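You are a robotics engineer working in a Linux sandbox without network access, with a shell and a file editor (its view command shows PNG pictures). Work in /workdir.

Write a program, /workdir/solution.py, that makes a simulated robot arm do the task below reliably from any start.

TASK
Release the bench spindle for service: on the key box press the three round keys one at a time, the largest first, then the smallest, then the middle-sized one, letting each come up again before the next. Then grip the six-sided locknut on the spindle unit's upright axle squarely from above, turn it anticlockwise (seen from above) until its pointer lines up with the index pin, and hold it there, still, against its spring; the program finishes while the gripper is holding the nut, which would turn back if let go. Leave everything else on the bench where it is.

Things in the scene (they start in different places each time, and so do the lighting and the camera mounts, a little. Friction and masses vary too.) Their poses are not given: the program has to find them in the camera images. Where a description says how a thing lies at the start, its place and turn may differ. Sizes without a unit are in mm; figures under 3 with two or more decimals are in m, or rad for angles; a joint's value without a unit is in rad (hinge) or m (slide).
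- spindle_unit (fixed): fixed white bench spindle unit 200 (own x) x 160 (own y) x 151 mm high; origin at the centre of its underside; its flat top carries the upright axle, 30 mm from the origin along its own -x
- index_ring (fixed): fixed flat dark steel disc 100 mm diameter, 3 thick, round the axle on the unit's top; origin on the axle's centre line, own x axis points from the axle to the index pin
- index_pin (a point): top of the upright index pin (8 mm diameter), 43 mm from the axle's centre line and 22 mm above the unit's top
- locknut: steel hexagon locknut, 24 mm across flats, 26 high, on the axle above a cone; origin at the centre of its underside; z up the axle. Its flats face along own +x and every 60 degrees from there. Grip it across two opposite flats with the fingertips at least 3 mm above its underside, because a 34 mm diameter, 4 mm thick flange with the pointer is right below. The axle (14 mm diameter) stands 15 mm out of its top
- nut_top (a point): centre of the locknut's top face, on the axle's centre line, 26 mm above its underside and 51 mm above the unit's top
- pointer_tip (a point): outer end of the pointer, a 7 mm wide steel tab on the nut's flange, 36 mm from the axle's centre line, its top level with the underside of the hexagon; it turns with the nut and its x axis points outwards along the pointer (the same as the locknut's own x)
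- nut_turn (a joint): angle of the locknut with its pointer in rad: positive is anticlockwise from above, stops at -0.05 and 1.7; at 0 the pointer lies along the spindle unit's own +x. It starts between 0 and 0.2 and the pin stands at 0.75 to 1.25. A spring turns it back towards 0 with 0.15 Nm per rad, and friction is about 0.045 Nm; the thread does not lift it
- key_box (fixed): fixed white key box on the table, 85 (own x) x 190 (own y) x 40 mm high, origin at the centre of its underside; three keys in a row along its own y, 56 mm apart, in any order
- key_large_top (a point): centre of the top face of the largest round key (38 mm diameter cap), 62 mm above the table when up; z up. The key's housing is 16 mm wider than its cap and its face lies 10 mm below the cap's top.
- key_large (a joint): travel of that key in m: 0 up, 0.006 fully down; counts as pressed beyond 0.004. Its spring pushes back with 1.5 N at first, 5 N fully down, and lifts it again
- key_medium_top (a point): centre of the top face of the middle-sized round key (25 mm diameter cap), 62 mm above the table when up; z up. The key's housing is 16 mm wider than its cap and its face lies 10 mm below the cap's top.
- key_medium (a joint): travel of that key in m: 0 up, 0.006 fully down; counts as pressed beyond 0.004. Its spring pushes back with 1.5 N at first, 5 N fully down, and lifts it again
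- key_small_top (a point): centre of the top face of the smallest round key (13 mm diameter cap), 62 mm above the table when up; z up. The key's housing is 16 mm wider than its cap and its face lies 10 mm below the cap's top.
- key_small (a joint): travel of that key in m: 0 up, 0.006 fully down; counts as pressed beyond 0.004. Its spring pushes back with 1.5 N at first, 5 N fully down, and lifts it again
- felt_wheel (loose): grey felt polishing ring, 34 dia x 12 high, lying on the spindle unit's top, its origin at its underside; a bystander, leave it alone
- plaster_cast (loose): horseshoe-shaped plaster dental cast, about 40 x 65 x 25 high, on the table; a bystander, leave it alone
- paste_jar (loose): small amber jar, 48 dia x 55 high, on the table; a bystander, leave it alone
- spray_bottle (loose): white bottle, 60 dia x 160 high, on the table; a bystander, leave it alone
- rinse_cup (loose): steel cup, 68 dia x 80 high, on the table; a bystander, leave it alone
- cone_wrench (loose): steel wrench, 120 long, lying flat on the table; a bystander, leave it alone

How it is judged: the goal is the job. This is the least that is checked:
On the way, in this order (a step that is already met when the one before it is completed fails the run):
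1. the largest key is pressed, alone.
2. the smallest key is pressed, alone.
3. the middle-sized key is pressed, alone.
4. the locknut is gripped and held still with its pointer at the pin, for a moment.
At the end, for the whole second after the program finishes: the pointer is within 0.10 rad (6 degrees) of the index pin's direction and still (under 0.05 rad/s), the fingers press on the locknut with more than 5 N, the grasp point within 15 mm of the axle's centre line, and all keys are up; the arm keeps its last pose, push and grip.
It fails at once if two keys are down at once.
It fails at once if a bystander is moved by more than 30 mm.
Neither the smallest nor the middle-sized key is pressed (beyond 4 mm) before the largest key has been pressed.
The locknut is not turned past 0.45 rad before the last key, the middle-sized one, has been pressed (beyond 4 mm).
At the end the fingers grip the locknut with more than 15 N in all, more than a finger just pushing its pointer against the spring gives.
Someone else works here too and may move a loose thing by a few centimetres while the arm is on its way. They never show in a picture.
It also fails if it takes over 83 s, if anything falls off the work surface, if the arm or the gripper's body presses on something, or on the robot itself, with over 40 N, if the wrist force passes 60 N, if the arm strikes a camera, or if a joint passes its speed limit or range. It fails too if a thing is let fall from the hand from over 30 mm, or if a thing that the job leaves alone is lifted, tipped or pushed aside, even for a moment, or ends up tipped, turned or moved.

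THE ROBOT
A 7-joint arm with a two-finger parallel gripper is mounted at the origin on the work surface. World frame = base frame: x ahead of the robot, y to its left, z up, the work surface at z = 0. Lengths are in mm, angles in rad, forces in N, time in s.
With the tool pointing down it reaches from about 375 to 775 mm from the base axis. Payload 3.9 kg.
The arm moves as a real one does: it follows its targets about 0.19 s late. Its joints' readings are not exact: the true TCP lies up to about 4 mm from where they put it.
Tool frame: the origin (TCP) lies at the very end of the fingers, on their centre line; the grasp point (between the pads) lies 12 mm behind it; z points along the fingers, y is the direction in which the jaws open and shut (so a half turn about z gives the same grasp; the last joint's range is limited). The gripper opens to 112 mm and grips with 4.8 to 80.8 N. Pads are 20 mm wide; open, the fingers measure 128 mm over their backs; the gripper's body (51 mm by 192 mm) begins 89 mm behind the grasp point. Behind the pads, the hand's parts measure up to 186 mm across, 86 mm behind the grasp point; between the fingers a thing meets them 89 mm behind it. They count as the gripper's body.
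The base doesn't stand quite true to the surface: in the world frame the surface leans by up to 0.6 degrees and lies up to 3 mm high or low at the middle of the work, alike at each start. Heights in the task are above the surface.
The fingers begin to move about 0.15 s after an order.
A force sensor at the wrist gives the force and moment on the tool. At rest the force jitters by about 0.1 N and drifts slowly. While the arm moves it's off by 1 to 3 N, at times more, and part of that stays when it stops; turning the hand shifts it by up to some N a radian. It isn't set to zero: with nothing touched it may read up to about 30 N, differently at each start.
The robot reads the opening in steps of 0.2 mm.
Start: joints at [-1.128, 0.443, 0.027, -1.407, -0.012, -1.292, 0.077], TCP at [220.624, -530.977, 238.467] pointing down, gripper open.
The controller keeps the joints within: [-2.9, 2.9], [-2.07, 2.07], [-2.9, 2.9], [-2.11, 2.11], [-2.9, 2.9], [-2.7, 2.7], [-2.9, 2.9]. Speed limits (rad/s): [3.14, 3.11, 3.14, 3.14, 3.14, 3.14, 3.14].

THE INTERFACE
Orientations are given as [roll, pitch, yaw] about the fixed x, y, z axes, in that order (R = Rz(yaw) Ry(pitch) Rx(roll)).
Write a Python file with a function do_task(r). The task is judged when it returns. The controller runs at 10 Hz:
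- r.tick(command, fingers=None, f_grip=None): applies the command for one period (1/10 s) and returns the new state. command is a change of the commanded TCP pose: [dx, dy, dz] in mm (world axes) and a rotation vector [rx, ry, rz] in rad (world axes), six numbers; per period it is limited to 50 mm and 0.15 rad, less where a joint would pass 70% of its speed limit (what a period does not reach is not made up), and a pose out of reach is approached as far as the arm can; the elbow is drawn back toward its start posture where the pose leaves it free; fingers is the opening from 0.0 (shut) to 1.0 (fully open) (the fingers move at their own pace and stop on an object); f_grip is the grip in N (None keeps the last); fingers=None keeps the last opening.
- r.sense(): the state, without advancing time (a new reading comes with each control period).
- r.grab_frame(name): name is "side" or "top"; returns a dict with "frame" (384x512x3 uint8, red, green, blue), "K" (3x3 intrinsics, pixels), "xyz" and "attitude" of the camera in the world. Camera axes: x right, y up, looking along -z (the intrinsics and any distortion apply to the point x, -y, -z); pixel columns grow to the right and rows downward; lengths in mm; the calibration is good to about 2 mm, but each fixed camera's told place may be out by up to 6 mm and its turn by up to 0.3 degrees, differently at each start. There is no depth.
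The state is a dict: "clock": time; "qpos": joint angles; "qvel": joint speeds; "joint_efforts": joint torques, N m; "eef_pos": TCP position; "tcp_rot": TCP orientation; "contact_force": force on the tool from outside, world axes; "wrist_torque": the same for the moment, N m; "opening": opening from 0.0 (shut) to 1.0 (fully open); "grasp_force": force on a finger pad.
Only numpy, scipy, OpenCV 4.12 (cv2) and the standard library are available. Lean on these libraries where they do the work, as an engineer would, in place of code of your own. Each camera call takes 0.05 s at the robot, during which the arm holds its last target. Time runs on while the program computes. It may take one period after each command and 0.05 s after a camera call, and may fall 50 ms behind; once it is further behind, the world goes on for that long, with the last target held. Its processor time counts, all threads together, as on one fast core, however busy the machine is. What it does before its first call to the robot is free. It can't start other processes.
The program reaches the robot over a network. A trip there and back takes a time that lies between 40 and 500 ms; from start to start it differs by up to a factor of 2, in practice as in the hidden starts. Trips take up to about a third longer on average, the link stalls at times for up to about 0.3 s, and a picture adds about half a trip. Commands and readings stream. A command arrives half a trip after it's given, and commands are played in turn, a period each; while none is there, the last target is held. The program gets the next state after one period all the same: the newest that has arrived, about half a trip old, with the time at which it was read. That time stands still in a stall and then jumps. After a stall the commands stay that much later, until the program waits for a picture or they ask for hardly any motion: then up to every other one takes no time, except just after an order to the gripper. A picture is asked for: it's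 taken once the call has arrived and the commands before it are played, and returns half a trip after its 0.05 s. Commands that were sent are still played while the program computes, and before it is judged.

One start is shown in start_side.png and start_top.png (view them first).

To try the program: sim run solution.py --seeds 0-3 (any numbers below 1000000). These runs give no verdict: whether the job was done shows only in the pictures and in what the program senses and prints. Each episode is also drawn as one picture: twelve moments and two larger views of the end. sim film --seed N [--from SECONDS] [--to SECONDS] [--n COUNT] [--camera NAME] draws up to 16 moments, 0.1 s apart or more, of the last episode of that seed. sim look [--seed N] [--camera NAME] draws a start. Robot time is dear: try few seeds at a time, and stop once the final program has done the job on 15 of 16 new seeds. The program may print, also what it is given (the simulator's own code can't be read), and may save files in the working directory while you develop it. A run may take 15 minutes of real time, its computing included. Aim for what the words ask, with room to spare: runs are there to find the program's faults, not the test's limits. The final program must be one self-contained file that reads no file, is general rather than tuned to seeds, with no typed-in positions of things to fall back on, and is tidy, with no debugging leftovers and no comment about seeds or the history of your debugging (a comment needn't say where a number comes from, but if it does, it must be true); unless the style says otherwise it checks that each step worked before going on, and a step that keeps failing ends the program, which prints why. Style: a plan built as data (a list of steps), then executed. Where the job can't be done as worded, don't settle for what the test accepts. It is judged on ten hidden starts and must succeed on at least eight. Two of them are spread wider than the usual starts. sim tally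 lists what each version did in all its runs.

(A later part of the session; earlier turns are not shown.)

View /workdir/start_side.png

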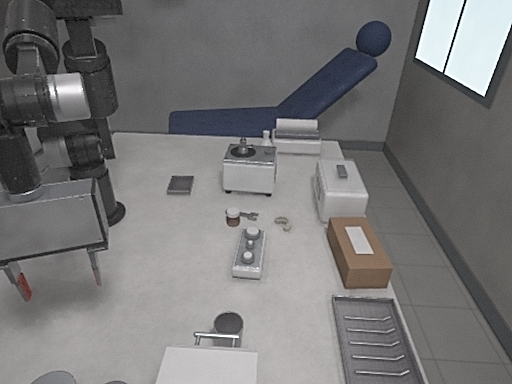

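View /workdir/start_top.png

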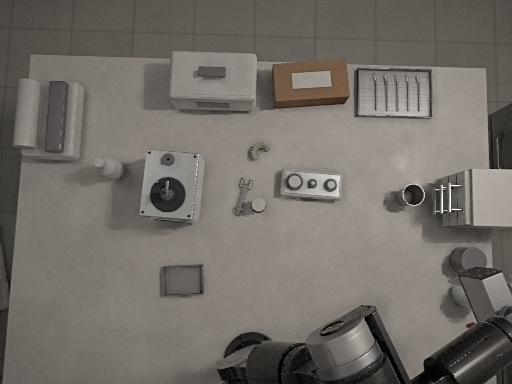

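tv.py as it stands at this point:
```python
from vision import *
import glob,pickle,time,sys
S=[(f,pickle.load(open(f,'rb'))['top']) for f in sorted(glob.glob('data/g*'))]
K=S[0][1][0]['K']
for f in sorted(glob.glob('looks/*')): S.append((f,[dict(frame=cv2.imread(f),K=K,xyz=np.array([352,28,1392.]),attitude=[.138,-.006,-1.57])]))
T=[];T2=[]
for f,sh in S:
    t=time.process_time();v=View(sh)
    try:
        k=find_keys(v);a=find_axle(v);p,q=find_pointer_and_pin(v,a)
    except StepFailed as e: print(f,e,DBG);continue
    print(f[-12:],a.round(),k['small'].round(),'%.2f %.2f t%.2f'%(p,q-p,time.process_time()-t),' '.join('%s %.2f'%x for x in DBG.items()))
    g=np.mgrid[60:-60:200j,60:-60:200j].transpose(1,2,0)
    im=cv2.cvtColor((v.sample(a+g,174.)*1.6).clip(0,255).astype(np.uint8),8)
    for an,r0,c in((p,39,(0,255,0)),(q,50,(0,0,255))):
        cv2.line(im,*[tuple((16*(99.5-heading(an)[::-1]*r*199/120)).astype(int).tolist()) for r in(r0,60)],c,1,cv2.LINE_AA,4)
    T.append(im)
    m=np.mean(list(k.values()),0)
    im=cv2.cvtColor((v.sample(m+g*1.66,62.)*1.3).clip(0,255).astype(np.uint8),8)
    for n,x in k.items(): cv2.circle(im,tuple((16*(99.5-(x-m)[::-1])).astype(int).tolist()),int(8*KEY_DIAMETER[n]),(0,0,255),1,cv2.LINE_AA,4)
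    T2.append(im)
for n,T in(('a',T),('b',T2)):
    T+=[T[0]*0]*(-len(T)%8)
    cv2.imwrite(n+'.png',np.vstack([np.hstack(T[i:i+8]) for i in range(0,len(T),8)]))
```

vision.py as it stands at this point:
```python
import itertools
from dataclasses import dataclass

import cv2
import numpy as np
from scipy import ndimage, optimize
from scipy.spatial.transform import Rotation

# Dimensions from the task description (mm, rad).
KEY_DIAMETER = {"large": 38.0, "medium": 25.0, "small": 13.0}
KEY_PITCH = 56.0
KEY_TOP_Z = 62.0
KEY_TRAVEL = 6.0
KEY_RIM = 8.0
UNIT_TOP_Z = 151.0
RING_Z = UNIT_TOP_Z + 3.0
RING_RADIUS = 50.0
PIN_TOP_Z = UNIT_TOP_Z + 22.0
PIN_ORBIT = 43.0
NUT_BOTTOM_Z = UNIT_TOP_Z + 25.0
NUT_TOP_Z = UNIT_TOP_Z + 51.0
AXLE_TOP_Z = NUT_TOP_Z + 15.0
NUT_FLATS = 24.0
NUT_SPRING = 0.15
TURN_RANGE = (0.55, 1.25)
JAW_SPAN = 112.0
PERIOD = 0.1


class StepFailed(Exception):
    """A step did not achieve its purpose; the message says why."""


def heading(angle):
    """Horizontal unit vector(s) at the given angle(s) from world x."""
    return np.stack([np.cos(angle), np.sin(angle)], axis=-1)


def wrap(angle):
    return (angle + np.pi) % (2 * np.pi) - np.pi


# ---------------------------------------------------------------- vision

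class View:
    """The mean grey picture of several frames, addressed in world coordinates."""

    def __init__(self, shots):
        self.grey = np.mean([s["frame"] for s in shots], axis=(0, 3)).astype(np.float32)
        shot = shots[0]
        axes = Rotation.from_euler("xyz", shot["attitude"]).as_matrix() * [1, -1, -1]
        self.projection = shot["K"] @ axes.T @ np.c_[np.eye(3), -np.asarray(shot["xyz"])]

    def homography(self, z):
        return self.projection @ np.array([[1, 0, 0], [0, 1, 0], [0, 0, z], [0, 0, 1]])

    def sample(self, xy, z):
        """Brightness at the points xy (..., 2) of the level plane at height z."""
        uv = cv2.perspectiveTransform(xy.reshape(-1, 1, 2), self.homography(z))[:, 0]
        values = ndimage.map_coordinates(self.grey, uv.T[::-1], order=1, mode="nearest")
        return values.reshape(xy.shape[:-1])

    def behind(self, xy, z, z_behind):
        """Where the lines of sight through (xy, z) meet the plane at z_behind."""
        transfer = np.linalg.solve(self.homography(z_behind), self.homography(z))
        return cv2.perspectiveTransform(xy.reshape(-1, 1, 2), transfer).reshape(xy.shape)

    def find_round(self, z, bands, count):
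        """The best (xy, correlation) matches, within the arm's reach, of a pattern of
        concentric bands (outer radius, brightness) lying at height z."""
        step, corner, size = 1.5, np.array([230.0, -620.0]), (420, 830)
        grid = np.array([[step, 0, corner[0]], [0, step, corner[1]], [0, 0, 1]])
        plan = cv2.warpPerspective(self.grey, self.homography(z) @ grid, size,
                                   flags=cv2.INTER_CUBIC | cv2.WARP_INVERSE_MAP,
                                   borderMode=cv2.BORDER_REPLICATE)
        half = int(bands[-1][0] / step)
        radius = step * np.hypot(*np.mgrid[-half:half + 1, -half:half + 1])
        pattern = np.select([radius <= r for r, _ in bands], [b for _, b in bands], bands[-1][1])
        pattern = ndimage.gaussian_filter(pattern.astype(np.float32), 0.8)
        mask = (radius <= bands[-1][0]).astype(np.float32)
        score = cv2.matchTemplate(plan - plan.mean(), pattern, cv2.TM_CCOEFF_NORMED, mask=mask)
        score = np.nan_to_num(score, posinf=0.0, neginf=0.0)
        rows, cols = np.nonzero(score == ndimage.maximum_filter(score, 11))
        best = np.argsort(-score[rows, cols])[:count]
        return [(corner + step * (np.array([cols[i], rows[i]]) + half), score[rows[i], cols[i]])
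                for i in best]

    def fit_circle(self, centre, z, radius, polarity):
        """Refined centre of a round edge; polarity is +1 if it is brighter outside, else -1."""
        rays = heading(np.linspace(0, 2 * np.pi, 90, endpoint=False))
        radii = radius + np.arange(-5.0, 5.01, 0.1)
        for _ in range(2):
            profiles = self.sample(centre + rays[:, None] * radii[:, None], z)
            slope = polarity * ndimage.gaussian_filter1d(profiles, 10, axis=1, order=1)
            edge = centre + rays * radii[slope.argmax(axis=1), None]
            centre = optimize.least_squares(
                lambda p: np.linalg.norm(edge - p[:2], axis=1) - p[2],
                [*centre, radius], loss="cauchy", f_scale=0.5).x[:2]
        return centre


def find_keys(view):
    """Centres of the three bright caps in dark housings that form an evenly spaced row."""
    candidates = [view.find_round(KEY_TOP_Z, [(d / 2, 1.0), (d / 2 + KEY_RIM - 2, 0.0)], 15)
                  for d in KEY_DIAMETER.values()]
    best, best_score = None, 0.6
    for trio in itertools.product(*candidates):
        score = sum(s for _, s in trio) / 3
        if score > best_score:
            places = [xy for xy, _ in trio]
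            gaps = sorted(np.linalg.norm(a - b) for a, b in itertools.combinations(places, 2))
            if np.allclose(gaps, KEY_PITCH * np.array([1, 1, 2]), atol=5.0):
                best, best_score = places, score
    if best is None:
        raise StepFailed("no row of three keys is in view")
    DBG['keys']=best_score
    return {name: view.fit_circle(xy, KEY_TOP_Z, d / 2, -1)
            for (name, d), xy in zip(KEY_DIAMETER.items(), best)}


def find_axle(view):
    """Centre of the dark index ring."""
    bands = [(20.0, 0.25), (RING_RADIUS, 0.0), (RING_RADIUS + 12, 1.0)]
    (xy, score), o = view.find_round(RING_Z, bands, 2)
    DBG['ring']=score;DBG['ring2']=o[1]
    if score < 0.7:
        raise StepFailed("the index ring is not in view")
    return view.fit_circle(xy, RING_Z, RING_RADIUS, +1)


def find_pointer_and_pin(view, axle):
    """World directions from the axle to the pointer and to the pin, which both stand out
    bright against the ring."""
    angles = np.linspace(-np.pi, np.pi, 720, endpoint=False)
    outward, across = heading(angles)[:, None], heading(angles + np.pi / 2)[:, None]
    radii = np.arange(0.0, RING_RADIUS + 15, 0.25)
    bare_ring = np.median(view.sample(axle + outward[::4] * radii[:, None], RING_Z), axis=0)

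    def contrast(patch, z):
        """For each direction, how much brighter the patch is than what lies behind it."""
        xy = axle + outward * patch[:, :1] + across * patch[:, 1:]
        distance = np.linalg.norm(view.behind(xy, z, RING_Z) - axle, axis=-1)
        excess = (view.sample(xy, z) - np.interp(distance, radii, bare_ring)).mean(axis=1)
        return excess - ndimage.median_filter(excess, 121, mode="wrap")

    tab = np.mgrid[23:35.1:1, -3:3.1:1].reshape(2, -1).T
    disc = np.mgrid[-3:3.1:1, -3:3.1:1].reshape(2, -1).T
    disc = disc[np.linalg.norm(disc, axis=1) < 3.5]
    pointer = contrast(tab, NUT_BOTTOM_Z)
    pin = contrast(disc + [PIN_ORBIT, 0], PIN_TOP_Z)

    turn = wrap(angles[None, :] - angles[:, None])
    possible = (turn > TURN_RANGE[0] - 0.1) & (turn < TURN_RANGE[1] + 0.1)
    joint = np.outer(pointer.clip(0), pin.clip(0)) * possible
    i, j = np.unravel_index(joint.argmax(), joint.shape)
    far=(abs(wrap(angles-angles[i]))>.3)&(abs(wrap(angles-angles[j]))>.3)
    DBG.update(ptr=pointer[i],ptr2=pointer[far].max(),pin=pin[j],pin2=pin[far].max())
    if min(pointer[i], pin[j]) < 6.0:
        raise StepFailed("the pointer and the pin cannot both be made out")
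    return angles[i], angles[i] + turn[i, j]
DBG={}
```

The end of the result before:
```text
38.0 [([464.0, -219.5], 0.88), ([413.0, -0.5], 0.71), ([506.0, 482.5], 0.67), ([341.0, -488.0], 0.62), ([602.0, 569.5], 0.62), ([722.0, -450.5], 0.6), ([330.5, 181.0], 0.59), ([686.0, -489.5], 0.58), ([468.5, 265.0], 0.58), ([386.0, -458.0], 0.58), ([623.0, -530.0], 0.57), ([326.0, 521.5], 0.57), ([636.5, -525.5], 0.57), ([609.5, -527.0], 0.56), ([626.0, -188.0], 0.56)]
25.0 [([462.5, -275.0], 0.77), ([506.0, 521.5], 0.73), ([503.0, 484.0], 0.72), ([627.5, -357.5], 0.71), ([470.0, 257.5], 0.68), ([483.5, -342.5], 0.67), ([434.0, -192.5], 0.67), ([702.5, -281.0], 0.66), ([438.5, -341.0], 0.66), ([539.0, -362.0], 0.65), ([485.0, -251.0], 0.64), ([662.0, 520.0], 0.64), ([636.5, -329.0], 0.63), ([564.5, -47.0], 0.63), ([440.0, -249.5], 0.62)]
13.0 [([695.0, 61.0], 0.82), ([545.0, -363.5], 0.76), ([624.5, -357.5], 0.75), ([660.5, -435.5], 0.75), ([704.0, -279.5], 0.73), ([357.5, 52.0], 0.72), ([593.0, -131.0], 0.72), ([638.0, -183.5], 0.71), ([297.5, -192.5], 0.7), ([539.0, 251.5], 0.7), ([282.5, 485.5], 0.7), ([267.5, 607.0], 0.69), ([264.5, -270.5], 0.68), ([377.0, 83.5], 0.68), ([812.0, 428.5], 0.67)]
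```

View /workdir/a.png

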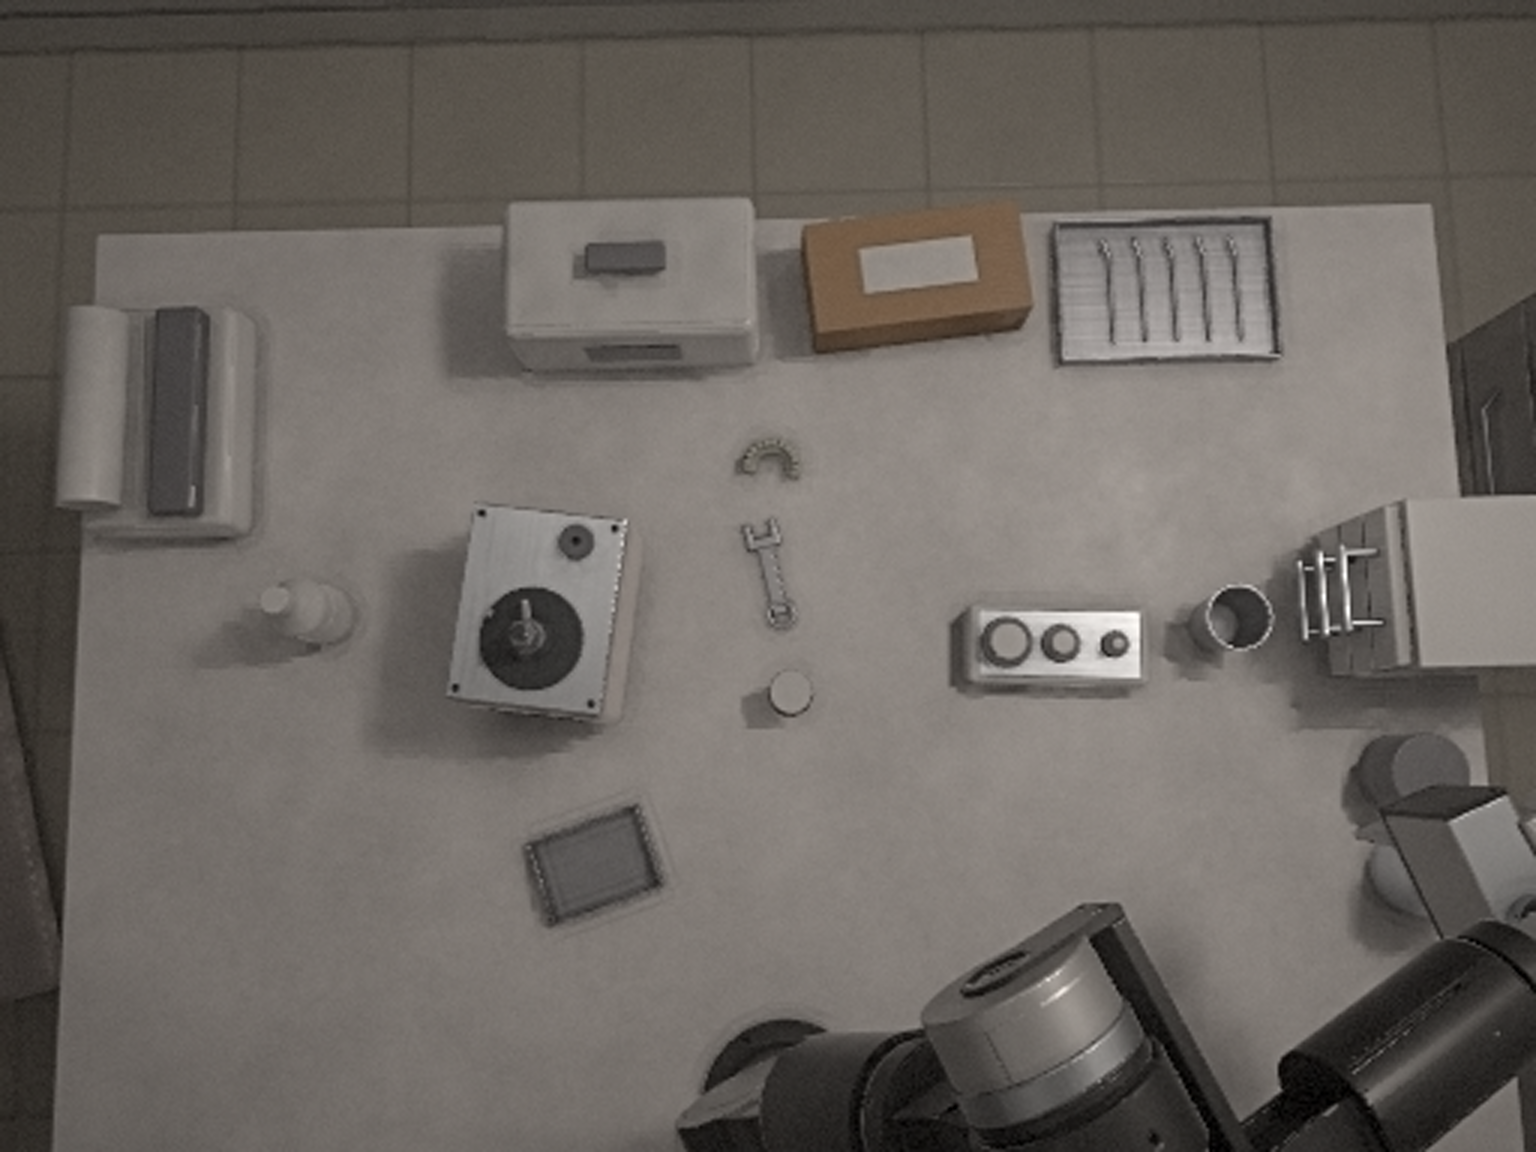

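```bash
cd /workdir; python3 - <<'E'
s=open('vision.py').read()
a=s.index("    def find_round"); b=s.index("    def fit_circle")
s=s[:a]+'''    def match_round(self, z, bands):
        """Correlation, for each cell of the search grid, with a pattern of concentric
        bands (outer radius, brightness) lying at height z."""
        grid = np.array([[0, GRID_STEP, GRID_CORNER[0]], [GRID_STEP, 0, GRID_CORNER[1]], [0, 0, 1]])
        plan = cv2.warpPerspective(self.grey, self.homography(z) @ grid, GRID_SHAPE[::-1],
                                   flags=cv2.INTER_CUBIC | cv2.WARP_INVERSE_MAP,
                                   borderMode=cv2.BORDER_REFLECT)
        half = int(bands[-1][0] / GRID_STEP)
        radius = GRID_STEP * np.hypot(*np.mgrid[-half:half + 1, -half:half + 1])
        pattern = np.select([radius <= r for r, _ in bands], [b for _, b in bands], bands[-1][1])
        pattern = ndimage.gaussian_filter(pattern.astype(np.float32), 0.8)
        mask = (radius <= bands[-1][0]).astype(np.float32)
        score = cv2.matchTemplate(plan - plan.mean(), pattern, cv2.TM_CCOEFF_NORMED, mask=mask)
        return np.pad(np.nan_to_num(score, posinf=0.0, neginf=0.0), half)

'''+s[b:]
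a=s.index("def find_keys"); b=s.index("def find_pointer")
s=s[:a]+'''def peaks(score, count):
    """The highest local maxima of a score grid, as (xy, score)."""
    cells = np.argwhere(score == ndimage.maximum_filter(score, 11))
    values = score[tuple(cells.T)]
    return [(GRID_CORNER + GRID_STEP * cells[i], values[i]) for i in np.argsort(-values)[:count]]


def score_at(score, xy):
    return ndimage.map_coordinates(score, ((xy - GRID_CORNER) / GRID_STEP).T, order=1)


def find_keys(view):
    """Centres of the three pale caps in dark housings that form an evenly spaced row."""
    score = {}
    for name, diameter in KEY_DIAMETER.items():
        cap, housing = diameter / 2, diameter / 2 + KEY_RIM
        plain = [(cap, 1.0), (housing - 2, 0.0)]
        on_glare = [(cap, 0.5), (housing, 0.0), (housing + 5, 1.0)]
        score[name] = np.maximum(*(view.match_round(KEY_TOP_Z, b) for b in (plain, on_glare)))

    pitches = KEY_PITCH * heading(np.linspace(0, 2 * np.pi, 720, endpoint=False))
    slots = [(1, 2), (2, 1), (1, -1)]  # of the medium and small keys, counted from the large one
    rows = []
    for (large, large_score), (m, s) in itertools.product(peaks(score["large"], 10), slots):
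        total = (large_score + score_at(score["medium"], large + m * pitches)
                 + score_at(score["small"], large + s * pitches)) / 3
        rows.append((total.max(), large, large + m * pitches[total.argmax()], s / m))
    quality, large, medium, share = max(rows, key=lambda row: row[0])
    DBG['keys']=quality;DBG['keys2']=sorted(r[0] for r in rows)[-2]
    if quality < 0.65:
        raise StepFailed("no row of three keys is in view")
    large = view.fit_circle(large, KEY_TOP_Z, KEY_DIAMETER["large"] / 2, -1)
    medium = view.fit_circle(medium, KEY_TOP_Z, KEY_DIAMETER["medium"] / 2, -1)
    DBG['dsm']=np.linalg.norm(view.fit_circle(large + share * (medium - large),62.,6.5,-1)-large - share * (medium - large))
    return {"large": large, "medium": medium, "small": large + share * (medium - large)}


def find_axle(view):
    """Centre of the dark index ring."""
    bands = [(20.0, 0.25), (RING_RADIUS, 0.0), (RING_RADIUS + 12, 1.0)]
    (xy, quality), = peaks(view.match_round(RING_Z, bands), 1)
    if quality < 0.68:
        raise StepFailed("the index ring is not in view")
    return view.fit_circle(xy, RING_Z, RING_RADIUS, +1)


'''+s[b:]
s=s.replace('''PERIOD = 0.1
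''','''PERIOD = 0.1

# The pictures are searched on this grid, which covers the arm's reach ahead of it.
GRID_CORNER = np.array([200.0, -630.0])
GRID_STEP = 1.5
GRID_SHAPE = (440, 840)
''')
open('vision.py','w').write(s)
E
python3 tv.py | cut -c1-95
cat > explore_tail.py <<'E'

import pickle
class Arm:
    def __init__(s,r):
        s.r=r; s.s=r.sense(); s.t=np.r_[s.s['eef_pos'],s.s['tcp_rot'][2]]; s.log=False; s.f0=np.zeros(6)
    def w(s): return np.r_[s.s['contact_force'],s.s['wrist_torque']]-s.f0
    def step(s,d=np.zeros(4),**k):
        d=np.array(d,float); s.t=s.t+d; s.s=s.r.tick([*d[:3],0,0,d[3]],**k)
        if s.log: print('%.2f'%s.s['clock'],s.t.round(2),(s.s['eef_pos']-s.t[:3]).round(2),'%.3f'%(s.s['tcp_rot'][2]-s.t[3]),s.w()[:3].round(1),s.w()[3:].round(3),'%.1f %.1f'%(s.s['opening']*112,s.s['grasp_force']))
    def wait(s,n):
        for _ in range(n): s.step()
    def tare(s): s.f0=s.f0+s.w()
    def go(s,g,n):
        a=s.t.copy();g=np.array(g)
        for u in np.arange(1,n+1)/n: s.step(a+(g-a)*(u**3*(10-15*u+6*u*u))-s.t)
def do_task(r):
    np.set_printoptions(suppress=True,linewidth=200)
    v=View([r.grab_frame('top') for _ in range(3)]);k=find_keys(v);ax=find_axle(v);p,q=find_pointer_and_pin(v,ax)
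    print(k,ax,p,q)
    A=Arm(r);Y=-np.pi/2;A.step(fingers=0,f_grip=20);sh=[]
    def snap(): sh.append({c:[r.grab_frame(c)] for c in('top','side')})
    A.go([*k['large'],270,Y],25);A.go([*k['large'],74,Y],15);A.log=True;A.wait(6);A.tare();snap()
    print(A.s)
    while A.w()[2]<9 and A.t[2]>45: A.step([0,0,-.6,0])
    A.wait(6);A.go([*k['large'],80,Y],6);A.wait(3);A.log=False
    A.go([*k['small'],70,Y],10);A.wait(4);snap()
    A.go([*k['small'],270,Y],15);Y=p-np.pi/2;A.go([*ax,270,Y],20);A.go([*ax,228,Y],8);A.wait(5);A.tare();snap();A.log=True
    print(A.s)
    while A.w()[2]<3 and A.t[2]>205: A.step([0,0,-.5,0])
    A.wait(4);A.log=False;A.go([*ax,230,Y],5);A.step(fingers=.55);A.wait(10);A.go([*ax,188,Y],12);A.wait(5);A.tare();A.log=True
    A.step(fingers=0,f_grip=5);A.wait(18);snap()
    pickle.dump((sh,k,ax),open('/workdir/data/e.pkl','wb'))
E
cat vision.py explore_tail.py > explore.py; sim run explore.py --seeds 0
```

```text
g_339214.pkl [ 481. -228.] [431. 253.] 0.38 0.86 t0.46 keys 0.93 keys2 0.69 dsm 0.55 ptr 49.45 
g_350445.pkl [487. 209.] [ 540. -329.] -0.16 0.84 t0.43 keys 0.94 keys2 0.71 dsm 0.92 ptr 76.74
g_357723.pkl [532. 208.] [ 483. -157.] -0.25 1.10 t0.42 keys 0.95 keys2 0.66 dsm 0.28 ptr 46.55
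g_364532.pkl [ 462. -232.] [551. 206.] 0.24 0.79 t0.43 keys 0.88 keys2 0.68 dsm 0.40 ptr 50.88 
ooks/100.png [543. 256.] [ 588. -238.] -0.24 1.03 t0.43 keys 0.95 keys2 0.73 dsm 0.72 ptr 16.93
ooks/101.png [ 500. -196.] [525. 135.] 0.06 1.00 t0.44 keys 0.95 keys2 0.73 dsm 0.46 ptr 68.24 
ooks/102.png [458. 245.] [ 462. -332.] 0.07 0.94 t0.45 keys 0.69 keys2 0.58 dsm 0.15 ptr 52.25 
ooks/103.png [ 578. -257.] [542. 124.] 0.27 0.99 t0.41 keys 0.93 keys2 0.68 dsm 0.45 ptr 64.32 
ooks/104.png [554. 262.] [ 579. -144.] -0.10 0.95 t0.41 keys 0.93 keys2 0.71 dsm 1.09 ptr 46.47
ooks/105.png [531. 261.] [ 419. -292.] 0.12 0.71 t0.40 keys 0.94 keys2 0.73 dsm 0.47 ptr 53.91 
ooks/106.png [ 572. -256.] [646.  87.] 0.24 1.00 t0.42 keys 0.91 keys2 0.73 dsm 0.82 ptr 72.83 
ooks/107.png [538. 227.] [ 480. -266.] 0.21 0.75 t0.42 keys 0.89 keys2 0.69 dsm 0.34 ptr 38.89 
ooks/108.png [538. 230.] [ 495. -320.] 0.03 0.80 t0.44 keys 0.92 keys2 0.71 dsm 0.57 ptr 65.72 
ooks/109.png [ 523. -233.] [448. 337.] -0.17 1.11 t0.41 keys 0.95 keys2 0.72 dsm 0.07 ptr 65.96
ooks/110.png [ 469. -199.] [609. 122.] 0.12 0.65 t0.40 keys 0.93 keys2 0.63 dsm 0.56 ptr 67.10 
ooks/111.png [455. 188.] [ 535. -414.] 0.13 0.79 t0.41 keys 0.90 keys2 0.72 dsm 0.20 ptr 51.39 
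ooks/112.png [479. 270.] [ 563. -215.] -0.18 1.06 t0.41 keys 0.93 keys2 0.72 dsm 0.34 ptr 60.22
ooks/113.png [451. 164.] [ 501. -316.] 0.17 0.82 t0.41 keys 0.88 keys2 0.63 dsm 0.18 ptr 28.34 
ooks/114.png [ 532. -218.] [474. 102.] 0.15 1.02 t0.44 keys 0.92 keys2 0.77 dsm 0.83 ptr 68.23 
ooks/115.png [ 474. -270.] [567. 171.] 0.26 0.96 t0.43 keys 0.91 keys2 0.70 dsm 0.57 ptr 41.81 
ooks/116.png [473. 256.] [ 643. -192.] 0.40 1.20 t0.42 keys 0.95 keys2 0.75 dsm 0.87 ptr 40.70 
ooks/117.png [537. 182.] [ 493. -268.] -0.06 0.72 t0.45 keys 0.87 keys2 0.67 dsm 0.19 ptr 60.26
ooks/118.png [ 538. -280.] [670. 211.] 0.03 0.91 t0.42 keys 0.94 keys2 0.71 dsm 0.20 ptr 49.20 
ooks/119.png [566. 239.] [ 538. -322.] -0.20 0.84 t0.41 keys 0.90 keys2 0.67 dsm 0.11 ptr 55.99
ooks/120.png [546. 180.] [ 582. -106.] 0.25 0.81 t0.44 keys 0.88 keys2 0.68 dsm 1.01 ptr 43.87 
ooks/121.png [504. 207.] [ 602. -302.] 0.11 1.17 t0.44 keys 0.94 keys2 0.69 dsm 0.89 ptr 45.91 
ooks/122.png [556. 186.] [ 594. -201.] -0.01 0.90 t0.44 keys 0.92 keys2 0.64 dsm 0.41 ptr 43.04
ooks/123.png [ 473. -171.] [636. 252.] -0.10 1.05 t0.42 keys 0.80 keys2 0.61 dsm 0.05 ptr 50.03
ooks/124.png [ 529. -196.] [462. 396.] 0.19 1.26 t0.41 keys 0.93 keys2 0.74 dsm 0.80 ptr 62.80 
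ooks/125.png [561. 221.] [ 542. -212.] -0.07 0.75 t0.41 keys 0.95 keys2 0.73 dsm 1.29 ptr 50.28
ooks/126.png [465. 253.] [ 462. -174.] 0.45 0.72 t0.43 keys 0.90 keys2 0.68 dsm 0.24 ptr 58.50 
ooks/127.png [446. 194.] [599. -62.] 0.33 1.16 t0.44 keys 0.90 keys2 0.67 dsm 0.24 ptr 54.18 pt
ooks/128.png [ 478. -199.] [611. 206.] 0.07 1.05 t0.42 keys 0.94 keys2 0.78 dsm 1.15 ptr 19.66 
ooks/129.png [ 535. -217.] [459. 137.] 0.49 0.61 t0.43 keys 0.94 keys2 0.68 dsm 1.41 ptr 31.24 
ooks/130.png [ 520. -204.] [559. 202.] 0.08 0.94 t0.39 keys 0.87 keys2 0.70 dsm 0.84 ptr 69.21 
ooks/131.png [545. 226.] [ 528. -164.] -0.12 1.00 t0.43 keys 0.91 keys2 0.68 dsm 0.20 ptr 47.38
ooks/132.png [ 538. -223.] [538. 208.] 0.45 0.70 t0.44 keys 0.83 keys2 0.71 dsm 0.43 ptr 59.84 
ooks/133.png [543. 201.] [ 496. -221.] 0.31 0.65 t0.43 keys 0.95 keys2 0.68 dsm 0.61 ptr 46.82 
ooks/134.png [ 487. -185.] [631. 226.] 0.38 0.59 t0.43 keys 0.93 keys2 0.65 dsm 0.39 ptr 58.62 
ooks/135.png [504. 194.] [ 490. -189.] 0.45 0.72 t0.43 keys 0.95 keys2 0.71 dsm 0.79 ptr 47.67 
ooks/136.png [479. 186.] [ 681. -125.] -0.03 0.79 t0.41 keys 0.92 keys2 0.71 dsm 0.50 ptr 29.94
ooks/137.png [563. 183.] [ 656. -165.] 0.15 1.08 t0.41 keys 0.87 keys2 0.64 dsm 0.42 ptr 68.61 
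ooks/138.png [516. 253.] [ 622. -334.] 0.42 0.76 t0.42 keys 0.94 keys2 0.73 dsm 0.15 ptr 40.21 
ooks/139.png [502. 238.] [ 486. -329.] -0.30 0.80 t0.44 keys 0.90 keys2 0.69 dsm 0.24 ptr 37.54
seed 0: ran (28.31 s, 0.37 s of it while the program computed)
  peaks (forces smoothed over 0.04 s; joint_speed as a share of its limit): {'wrist_N': 31.09, 'joint_speed': 0.35}
  printed:
    {'large': array([ 484.04591849, -101.34784121]), 'medium': array([ 481.49602351, -212.74545864]), 'small': array([ 482.770971  , -157.04664993])} [532.32360247 208.31122424] -0.2530727415391776 0.84648468721725
    5.14 [ 484.05 -101.35   74.     -1.57] [ 0.27 -0.9   7.93] 0.000 [  3.4   5.9 -13. ] [ 0.241 -0.047  0.078] 0.5 0.0
    5.26 [ 484.05 -101.35   74.     -1.57] [ 0.19 -0.65  3.17] 0.000 [  4.5   6.  -11.3] [ 0.244 -0.05   0.063] 0.5 0.0
    5.35 [ 484.05 -101.35   74.     -1.57] [ 0.28 -0.59  1.89] 0.000 [  4.5   6.6 -11.1] [ 0.252 -0.046  0.073] 0.5 0.0
    5.45 [ 484.05 -101.35   74.     -1.57] [ 0.28 -0.55  1.36] -0.000 [  4.4   6.4 -11.2] [ 0.259 -0.057  0.069] 0.5 0.0
    5.55 [ 484.05 -101.35   74.     -1.57] [-0.03 -0.41  1.01] -0.000 [  4.5   6.3 -11. ] [ 0.251 -0.051  0.069] 0.5 0.0
    5.65 [ 484.05 -101.35   74.     -1.57] [-0.47 -0.34  0.67] -0.000 [  4.1   6.4 -11.1] [ 0.258 -0.04   0.071] 0.5 0.0
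    {'clock': 5.65, 'qpos': array([-0.15246076,  0.46514235,  0.03111561, -1.86311971, -0.01940497, -0.81423364,  1.45950432]), 'qvel': array([ 0.02555306,  0.0089861 , -0.03307079,  0.00146127,  0.0200987 , -0.00063345, -0.01783866]), 'joint_efforts': array([  9.99641209, -14.85786621,  -7.56947824,   7.44177843,   1.36231278,   1.30113823,  -0.47791925]), 'eef_pos': array([ 483.5727151 , -101.69240694,   74.66784538]), 'tcp_rot': array([ 3.14096314, -0.00007812, -1.57082384]), 'contact_force': array([  4.1260233 ,   6.43722685, -11.13950306]), 'wrist_torque': array([ 0.25804023, -0.04017523,  0.07144018]), 'grasp_force': 0.0, 'opening': 0.004228367528991971}
    6.16 [ 484.05 -101.35   73.4    -1.57] [-1.   -0.22  0.75] -0.000 [ 0.3  0.1 -0.1] [-0.008 -0.013 -0.003] 0.5 0.0
    6.26 [ 484.05 -101.35   72.8    -1.57] [-0.48 -0.3   1.61] -0.000 [ 0.3 -0.2 -0.3] [-0.012 -0.013 -0.001] 0.5 0.0
    6.37 [ 484.05 -101.35   72.2    -1.57] [-0.37 -0.33  2.23] -0.000 [ 0.3 -0.1 -0.2] [-0.005 -0.012  0.008] 0.5 0.0
    6.47 [ 484.05 -101.35   71.6    -1.57] [-0.13 -0.37  2.19] -0.000 [ 0.1 -0.1 -0. ] [ 0.    -0.016 -0.005] 0.5 0.0
    6.56 [ 484.05 -101.35   71.     -1.57] [-0.11 -0.36  2.22] -0.000 [ 0.  -0.4 -0.3] [-0.004 -0.012 -0.007] 0.5 0.0
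    6.67 [ 484.05 -101.35   70.4    -1.57] [-0.04 -0.34  2.23] -0.000 [ 0.4 -0.1 -0.2] [ 0.    -0.008  0.009] 0.5 0.0
    6.76 [ 484.05 -101.35   69.8    -1.57] [-0.01 -0.36  2.31] -0.000 [ 0.1  0.1 -0. ] [-0.001 -0.006  0.001] 0.5 0.0
    6.86 [ 484.05 -101.35   69.2    -1.57] [ 0.02 -0.35  2.35] -0.000 [ 0.   0.1 -0.1] [ 0.005 -0.002  0.   ] 0.5 0.0
    6.96 [ 484.05 -101.35   68.6    -1.57] [ 0.05 -0.36  2.41] -0.000 [-0.   0.1 -0.1] [-0.    -0.     0.002] 0.5 0.0
    7.07 [ 484.05 -101.35   68.     -1.57] [ 0.05 -0.36  2.37] -0.000 [ 0.   0.  -0.1] [-0.015  0.007  0.   ] 0.5 0.0
    7.15 [ 484.05 -101.35   67.4    -1.57] [ 0.06 -0.39  2.49] -0.000 [0.1 0.2 0. ] [ 0.001 -0.005  0.004] 0.5 0.0
    7.26 [ 484.05 -101.35   66.8    -1.57] [ 0.09 -0.34  2.44] -0.000 [ 0.1  0.2 -0.3] [ 0.001 -0.002  0.005] 0.5 0.0
    7.35 [ 484.05 -101.35   66.2    -1.57] [ 0.07 -0.34  2.49] -0.000 [0.5 0.1 0.1] [ 0.    -0.016 -0.001] 0.5 0.0
    7.46 [ 484.05 -101.35   65.6    -1.57] [ 0.07 -0.37  2.44] -0.000 [ 0.2  0.  -0.1] [-0.003 -0.001 -0.005] 0.5 0.0
    7.56 [ 484.05 -101.35   65.     -1.57] [ 0.12 -0.36  2.45] -0.000 [ 0.6  0.  -0.2] [ 0.002 -0.017 -0.004] 0.5 0.0
    7.65 [ 484.05 -101.35   64.4    -1.57] [ 0.12 -0.4   2.51] -0.000 [ 0.4 -0.1 -0.2] [-0.001 -0.013 -0.001] 0.5 0.0
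    7.76 [ 484.05 -101.35   63.8    -1.57] [ 0.19 -0.4   2.5 ] -0.000 [ 0.5  0.3 -0.2] [ 0.003 -0.023  0.001] 0.5 0.0
    7.86 [ 484.05 -101.35   63.2    -1.57] [ 0.21 -0.37  2.5 ] -0.000 [0.6 0.1 0. ] [-0.011 -0.023  0.004] 0.5 0.0
    7.96 [ 484.05 -101.35   62.6    -1.57] [ 0.26 -0.38  2.51] -0.000 [ 0.4  0.1 -0.2] [ 0.001 -0.017 -0.001] 0.5 0.0
    8.06 [ 484.05 -101.35   62.     -1.57] [ 0.32 -0.41  2.55] -0.000 [ 0.6  0.2 -0.2] [-0.006 -0.026 -0.009] 0.5 0.0
    8.15 [ 484.05 -101.35   61.4    -1.57] [ 0.39 -0.38  2.62] -0.000 [ 0.3  0.1 -0.1] [-0.    -0.015 -0.   ] 0.5 0.0
    8.25 [ 484.05 -101.35   60.8    -1.57] [ 0.47 -0.41  2.66] -0.000 [ 0.4 -0.2  0.2] [-0.006 -0.001  0.005] 0.5 0.0
    8.36 [ 484.05 -101.35   60.2    -1.57] [ 0.52 -0.41  2.63] -0.000 [ 0.2 -0.5  0.1] [-0.011 -0.007 -0.006] 0.5 0.0
    8.46 [ 484.05 -101.35   59.6    -1.57] [ 0.59 -0.45  2.7 ] -0.000 [0.  0.2 1.5] [0.026 0.026 0.   ] 0.5 0.7
    8.56 [ 484.05 -101.35   59.     -1.57] [ 0.62 -0.43  2.8 ] -0.000 [-0.2  0.2  1.9] [ 0.044  0.121 -0.001] 0.5 0.8
    8.66 [ 484.05 -101.35   58.4    -1.57] [ 0.64 -0.47  2.86] -0.000 [-0.8 -0.   1.7] [0.062 0.211 0.001] 0.5 1.0
    8.76 [ 484.05 -101.35   57.8    -1.57] [ 0.62 -0.44  2.85] -0.000 [-0.9  0.6  2.3] [ 0.083  0.308 -0.012] 0.5 1.2
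    8.86 [ 484.05 -101.35   57.2    -1.57] [ 0.65 -0.44  2.88] -0.000 [-1.8  0.5  2.4] [0.12  0.442 0.004] 0.5 1.3
    8.96 [ 484.05 -101.35   56.6    -1.57] [ 0.74 -0.48  2.92] -0.000 [-2.   0.3  3. ] [ 0.115  0.501 -0.007] 0.5 1.5
    9.07 [ 484.05 -101.35   56.     -1.57] [ 0.99 -0.51  2.93] -0.000 [-2.6  0.2  3.2] [ 0.113  0.57  -0.001] 0.5 1.7
    9.17 [ 484.05 -101.35   55.4    -1.57] [ 1.07 -0.56  2.9 ] -0.000 [-1.8  0.3  3.6] [0.101 0.427 0.004] 0.5 1.9
    9.26 [ 484.05 -101.35   54.8    -1.57] [ 1.03 -0.55  2.83] -0.000 [-1.3  0.1  4.2] [ 0.051  0.286 -0.011] 0.5 2.0
    9.36 [ 484.05 -101.35   54.2    -1.57] [ 1.04 -0.53  2.82] 0.000 [-0.5  0.4  4.4] [0.036 0.154 0.001] 0.5 2.2
    9.45 [ 484.05 -101.35   53.6    -1.57] [ 1.02 -0.53  2.84] 0.000 [-0.1  0.   4.8] [ 0.006  0.056 -0.005] 0.5 2.4
    9.56 [ 484.05 -101.35   53.     -1.57] [ 1.03 -0.55  3.21] 0.000 [-0.9  1.2 14.5] [ 0.236  0.259 -0.007] 0.5 7.3
    9.66 [ 484.05 -101.35   53.     -1.57] [ 1.04 -0.59  3.12] 0.000 [-1.9  1.4 20. ] [ 0.387  0.474 -0.012] 0.5 10.1
    9.76 [ 484.05 -101.35   53.     -1.57] [ 1.08 -0.58  3.04] 0.000 [-2.7  2.1 25.5] [0.543 0.663 0.001] 0.5 12.8
    9.86 [ 484.05 -101.35   53.     -1.57] [ 1.11 -0.57  3.  ] 0.000 [-3.2  2.5 28. ] [ 0.605  0.734 -0.005] 0.5 14.1
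    9.96 [ 484.05 -101.35   53.     -1.57] [ 1.08 -0.58  2.97] 0.000 [-2.9  2.4 29.2] [ 0.626  0.731 -0.012] 0.5 14.6
    10.06 [ 484.05 -101.35   53.     -1.57] [ 1.09 -0.55  2.97] 0.000 [-2.6  2.7 29.8] [ 0.626  0.696 -0.011] 0.5 14.9
    10.15 [ 484.05 -101.35   53.     -1.57] [ 1.08 -0.58  2.96] 0.000 [-2.6  2.6 30.1] [ 0.619  0.654 -0.008] 0.5 15.1
    10.26 [ 484.05 -101.35   53.96   -1.57] [ 1.06 -0.57  1.99] 0.000 [-2.5  2.6 30.7] [ 0.628  0.588 -0.003] 0.5 15.3
    10.36 [ 484.05 -101.35   58.67   -1.57] [ 1.07 -0.58 -2.73] 0.000 [-2.   2.3 30.8] [ 0.612  0.511 -0.011] 0.5 15.4
    10.47 [ 484.05 -101.35   66.5    -1.57] [  1.06  -0.55 -10.53] 0.000 [-0.8  2.4 29.1] [ 0.546  0.257 -0.01 ] 0.5 14.5
    10.56 [ 484.05 -101.35   74.33   -1.57] [  1.02  -0.56 -18.34] 0.000 [-0.   2.2 27.2] [ 0.516  0.009 -0.003] 0.5 13.6
    10.66 [ 484.05 -101.35   79.04   -1.57] [  0.57  -0.45 -22.2 ] 0.000 [ 4.8 -1.4  4.2] [-0.167 -0.896 -0.007] 0.5 2.2
    10.75 [ 484.05 -101.35   80.     -1.57] [ -1.56  -0.14 -19.35] 0.000 [ 1.8 -0.9  2.2] [-0.078 -0.435  0.014] 0.5 1.1
    10.87 [ 484.05 -101.35   80.     -1.57] [ -3.07   0.03 -11.03] 0.000 [-0.7 -0.5 -0.1] [-0.004  0.021 -0.001] 0.5 0.0
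    10.96 [ 484.05 -101.35   80.     -1.57] [-1.56 -0.18 -5.24] 0.000 [ 1.  -0.  -0.2] [-0.006 -0.015  0.005] 0.5 0.0
    11.05 [ 484.05 -101.35   80.     -1.57] [-0.74 -0.25 -2.05] 0.000 [0.8 0.  0.1] [-0.009 -0.01  -0.001] 0.5 0.0
    {'clock': 17.6833, 'qpos': array([ 0.38854595,  0.43300438,  0.07564594, -1.44545918, -0.03347209, -1.26413846,  2.29141643]), 'qvel': array([ 0.01674728,  0.00125975, -0.01798664,  0.00199312,  0.00923163,  0.00354543, -0.0069429 ]), 'joint_efforts': array([  9.96343863, -16.64159713,  -7.08533004,   7.14511104,   1.23636297,   1.32758309,  -0.50851336]), 'eef_pos': array([532.48489877, 207.90328767, 228.99111318]), 'tcp_rot': array([-3.14128305,  0.00001056, -1.82408282]), 'contact_force': array([  4.38027728,   5.77659012, -11.62257999]), 'wrist_torque': array([ 0.26783355, -0.0531041 ,  0.07472732]), 'grasp_force': 0.0, 'opening': 0.004228367528991971}
    18.25 [532.32 208.31 227.5   -1.82] [-0.31 -0.54  0.86] -0.000 [0.3 0.1 0.3] [-0.005 -0.015 -0.   ] 0.5 0.0
    18.34 [532.32 208.31 227.    -1.82] [-0.34 -0.52  1.3 ] -0.000 [ 0.5 -0.   0.2] [-0.009 -0.025  0.005] 0.5 0.0
    18.44 [532.32 208.31 226.5   -1.82] [-0.39 -0.59  1.72] -0.000 [0.1 0.  0.4] [-0.021  0.018 -0.014] 0.5 0.0
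    18.54 [532.32 208.31 226.    -1.82] [-0.02 -0.45  1.94] -0.000 [0.5 0.1 0.6] [-0.002 -0.029 -0.005] 0.5 0.0
    18.64 [532.32 208.31 225.5   -1.82] [ 0.14 -0.39  2.15] -0.000 [0.3 0.2 0.5] [-0.017 -0.025 -0.004] 0.5 0.0
    18.74 [532.32 208.31 225.    -1.82] [ 0.3  -0.24  2.33] -0.000 [0.3 0.1 0.5] [-0.009 -0.014 -0.002] 0.5 0.0
    18.83 [532.32 208.31 224.5   -1.82] [ 0.46 -0.17  2.5 ] -0.000 [0.3 0.5 0.4] [-0.004 -0.018 -0.017] 0.5 0.0
    18.93 [532.32 208.31 224.    -1.82] [ 0.68 -0.08  2.71] -0.000 [0.7 0.1 0.2] [-0.011 -0.021 -0.005] 0.5 0.0
    19.04 [532.32 208.31 223.5   -1.82] [ 0.67 -0.07  2.64] -0.000 [ 0.5 -0.2  0.3] [-0.015 -0.035  0.001] 0.5 0.0
    19.14 [532.32 208.31 223.    -1.82] [ 0.32 -0.23  2.36] -0.000 [ 0.4 -0.   0.3] [-0.008 -0.03  -0.002] 0.5 0.0
    19.24 [532.32 208.31 222.5   -1.82] [ 0.21 -0.3   2.24] -0.000 [0.3 0.4 0.4] [-0.003 -0.017 -0.004] 0.5 0.0
    19.35 [532.32 208.31 222.    -1.82] [ 0.17 -0.32  2.18] -0.000 [0.4 0.1 0. ] [ 0.003 -0.014  0.002] 0.5 0.0
    19.44 [532.32 208.31 221.5   -1.82] [ 0.13 -0.34  2.2 ] -0.000 [0.4 0.3 0.1] [-0.001 -0.013  0.001] 0.5 0.0
    19.54 [532.32 208.31 221.    -1.82] [ 0.11 -0.36  2.17] -0.000 [0.6 0.1 0.4] [-0.    -0.024 -0.005] 0.5 0.0
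    19.63 [532.32 208.31 220.5   -1.82] [ 0.1  -0.35  2.2 ] -0.000 [0.7 0.7 0.5] [ 0.014 -0.029 -0.003] 0.5 0.0
    19.74 [532.32 208.31 220.    -1.82] [ 0.07 -0.37  2.15] -0.000 [0.4 0.3 0.6] [ 0.005 -0.025  0.004] 0.5 0.0
    19.84 [532.32 208.31 219.5   -1.82] [ 0.07 -0.38  2.14] -0.000 [0.5 0.3 0.3] [ 0.004 -0.018  0.003] 0.5 0.0
    19.94 [532.32 208.31 219.    -1.82] [ 0.1  -0.38  2.14] -0.000 [0.5 0.3 0.5] [-0.003 -0.014  0.004] 0.5 0.0
    20.04 [532.32 208.31 218.5   -1.82] [ 0.06 -0.36  2.13] -0.000 [0.4 0.4 0.7] [ 0.003 -0.02  -0.001] 0.5 0.0
    20.14 [532.32 208.31 218.    -1.82] [ 0.08 -0.36  2.16] -0.000 [0.5 0.2 0.6] [ 0.009 -0.018  0.005] 0.5 0.0
    20.25 [532.32 208.31 217.5   -1.82] [ 0.09 -0.36  2.1 ] -0.000 [0.5 0.3 0.4] [ 0.012 -0.022  0.002] 0.5 0.0
    20.34 [532.32 208.31 217.    -1.82] [ 0.06 -0.37  2.11] -0.000 [0.7 0.1 0.5] [-0.016 -0.022 -0.007] 0.5 0.0
    20.44 [532.32 208.31 216.5   -1.82] [ 0.08 -0.35  2.15] -0.000 [0.7 0.3 0.5] [-0.007 -0.024  0.006] 0.5 0.0
    20.54 [532.32 208.31 216.    -1.82] [ 0.06 -0.34  2.16] -0.000 [0.8 0.1 0.6] [-0.006 -0.021 -0.001] 0.5 0.0
    20.64 [532.32 208.31 215.5   -1.82] [ 0.07 -0.41  2.13] -0.000 [ 0.9 -0.1  0.2] [ 0.004 -0.04  -0.007] 0.5 0.0
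    20.74 [532.32 208.31 215.    -1.82] [ 0.07 -0.38  2.16] -0.000 [0.5 0.2 0.2] [-0.005 -0.027  0.008] 0.5 0.0
    20.84 [532.32 208.31 214.5   -1.82] [ 0.07 -0.38  2.14] -0.000 [0.7 0.1 0.5] [-0.014 -0.021  0.006] 0.5 0.0
    20.94 [532.32 208.31 214.    -1.82] [ 0.07 -0.38  2.41] -0.000 [0.2 0.2 3.7] [0.046 0.052 0.002] 0.5 1.5
    21.05 [532.32 208.31 214.    -1.82] [ 0.09 -0.37  2.39] -0.000 [-1.4  0.2  8.9] [0.005 0.463 0.005] 0.5 4.2
    21.13 [532.32 208.31 214.    -1.82] [ 0.07 -0.34  2.37] 0.000 [-1.9  0.1 10.8] [-0.016  0.597 -0.003] 0.5 5.2
    21.24 [532.32 208.31 214.    -1.82] [ 0.08 -0.35  2.36] 0.000 [-2.4 -0.  12.1] [-0.02   0.698  0.005] 0.5 5.8
    21.34 [532.32 208.31 214.    -1.82] [ 0.06 -0.35  2.35] 0.000 [-2.3 -0.  12.1] [-0.02   0.713  0.003] 0.5 5.8
    24.74 [532.32 208.31 188.    -1.82] [ 0.12 -0.36  0.79] -0.000 [-0.2 -0.2  0.2] [-0.007  0.005  0.001] 61.6 0.0
    24.84 [532.32 208.31 188.    -1.82] [ 0.1  -0.36  0.72] -0.000 [0.1 0.1 0.3] [-0.01   0.001  0.001] 61.6 0.0
    24.94 [532.32 208.31 188.    -1.82] [ 0.06 -0.4   0.68] -0.000 [-0.  0. -0.] [-0.001  0.015  0.004] 59.7 0.0
    25.05 [532.32 208.31 188.    -1.82] [ 0.03 -0.38  0.65] -0.000 [ 0.1 -0.1  0.1] [-0.006  0.011 -0.006] 48.1 0.0
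    25.14 [532.32 208.31 188.    -1.82] [ 0.03 -0.38  0.64] -0.000 [-0.1 -0.2  0.1] [-0.005  0.003  0.   ] 36.7 0.0
    25.24 [532.32 208.31 188.    -1.82] [-1.55  0.19  0.29] -0.000 [-10.2  -0.6   8.6] [0.003 2.395 0.02 ] 32.2 5.0
    25.34 [532.32 208.31 188.    -1.82] [-1.71  0.26  0.21] -0.000 [-10.8  -1.1   8.2] [-0.208  2.473  0.048] 31.7 5.0
    25.44 [532.32 208.31 188.    -1.82] [-1.73  0.27  0.19] 0.000 [-10.8  -1.4   8.2] [-0.286  2.489  0.051] 31.7 5.0
    25.54 [532.32 208.31 188.    -1.82] [-1.73  0.31  0.22] 0.000 [-10.9  -1.9   8.5] [-0.376  2.527  0.047] 31.7 5.0
    25.65 [532.32 208.31 188.    -1.82] [-1.7   0.29  0.24] 0.000 [-10.3  -0.2   7.6] [-0.008  2.397  0.023] 31.7 5.0
    25.74 [532.32 208.31 188.    -1.82] [-1.74  0.27  0.22] 0.000 [-10.4  -0.6   7.6] [-0.12   2.441  0.027] 31.7 5.0
    25.84 [532.32 208.31 188.    -1.82] [-1.76  0.3   0.22] 0.000 [-10.6  -0.5   7.3] [-0.084  2.424  0.035] 31.7 5.0
    25.94 [532.32 208.31 188.    -1.82] [-1.76  0.28  0.24] 0.000 [-10.5  -0.5   6.9] [-0.067  2.411  0.04 ] 31.7 5.0
    26.04 [532.32 208.31 188.    -1.82] [-1.77  0.31  0.24] 0.001 [-10.5  -0.5   7. ] [-0.042  2.41   0.024] 31.7 5.0
    26.15 [532.32 208.31 188.    -1.82] [-1.78  0.3   0.22] 0.001 [-10.4  -0.4   6.6] [-0.018  2.395  0.016] 31.5 5.0
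    26.24 [532.32 208.31 188.    -1.82] [-1.81  0.32  0.24] 0.001 [-10.4  -0.6   6.7] [-0.091  2.375  0.03 ] 31.5 5.0
    26.34 [532.32 208.31 188.    -1.82] [-1.86  0.31  0.22] 0.000 [-10.5  -0.8   6.7] [-0.093  2.418  0.026] 31.5 5.0
    26.43 [532.32 208.31 188.    -1.82] [-1.86  0.32  0.24] 0.000 [-10.5  -0.6   6.7] [-0.08   2.418  0.027] 31.5 5.0
    26.54 [532.32 208.31 188.    -1.82] [-1.87  0.32  0.22] 0.000 [-10.4  -0.3   6.8] [-0.04   2.393  0.033] 31.5 5.0
seed 0 drawn, picture: /workdir/pics/film_5_0.png
1 run
```

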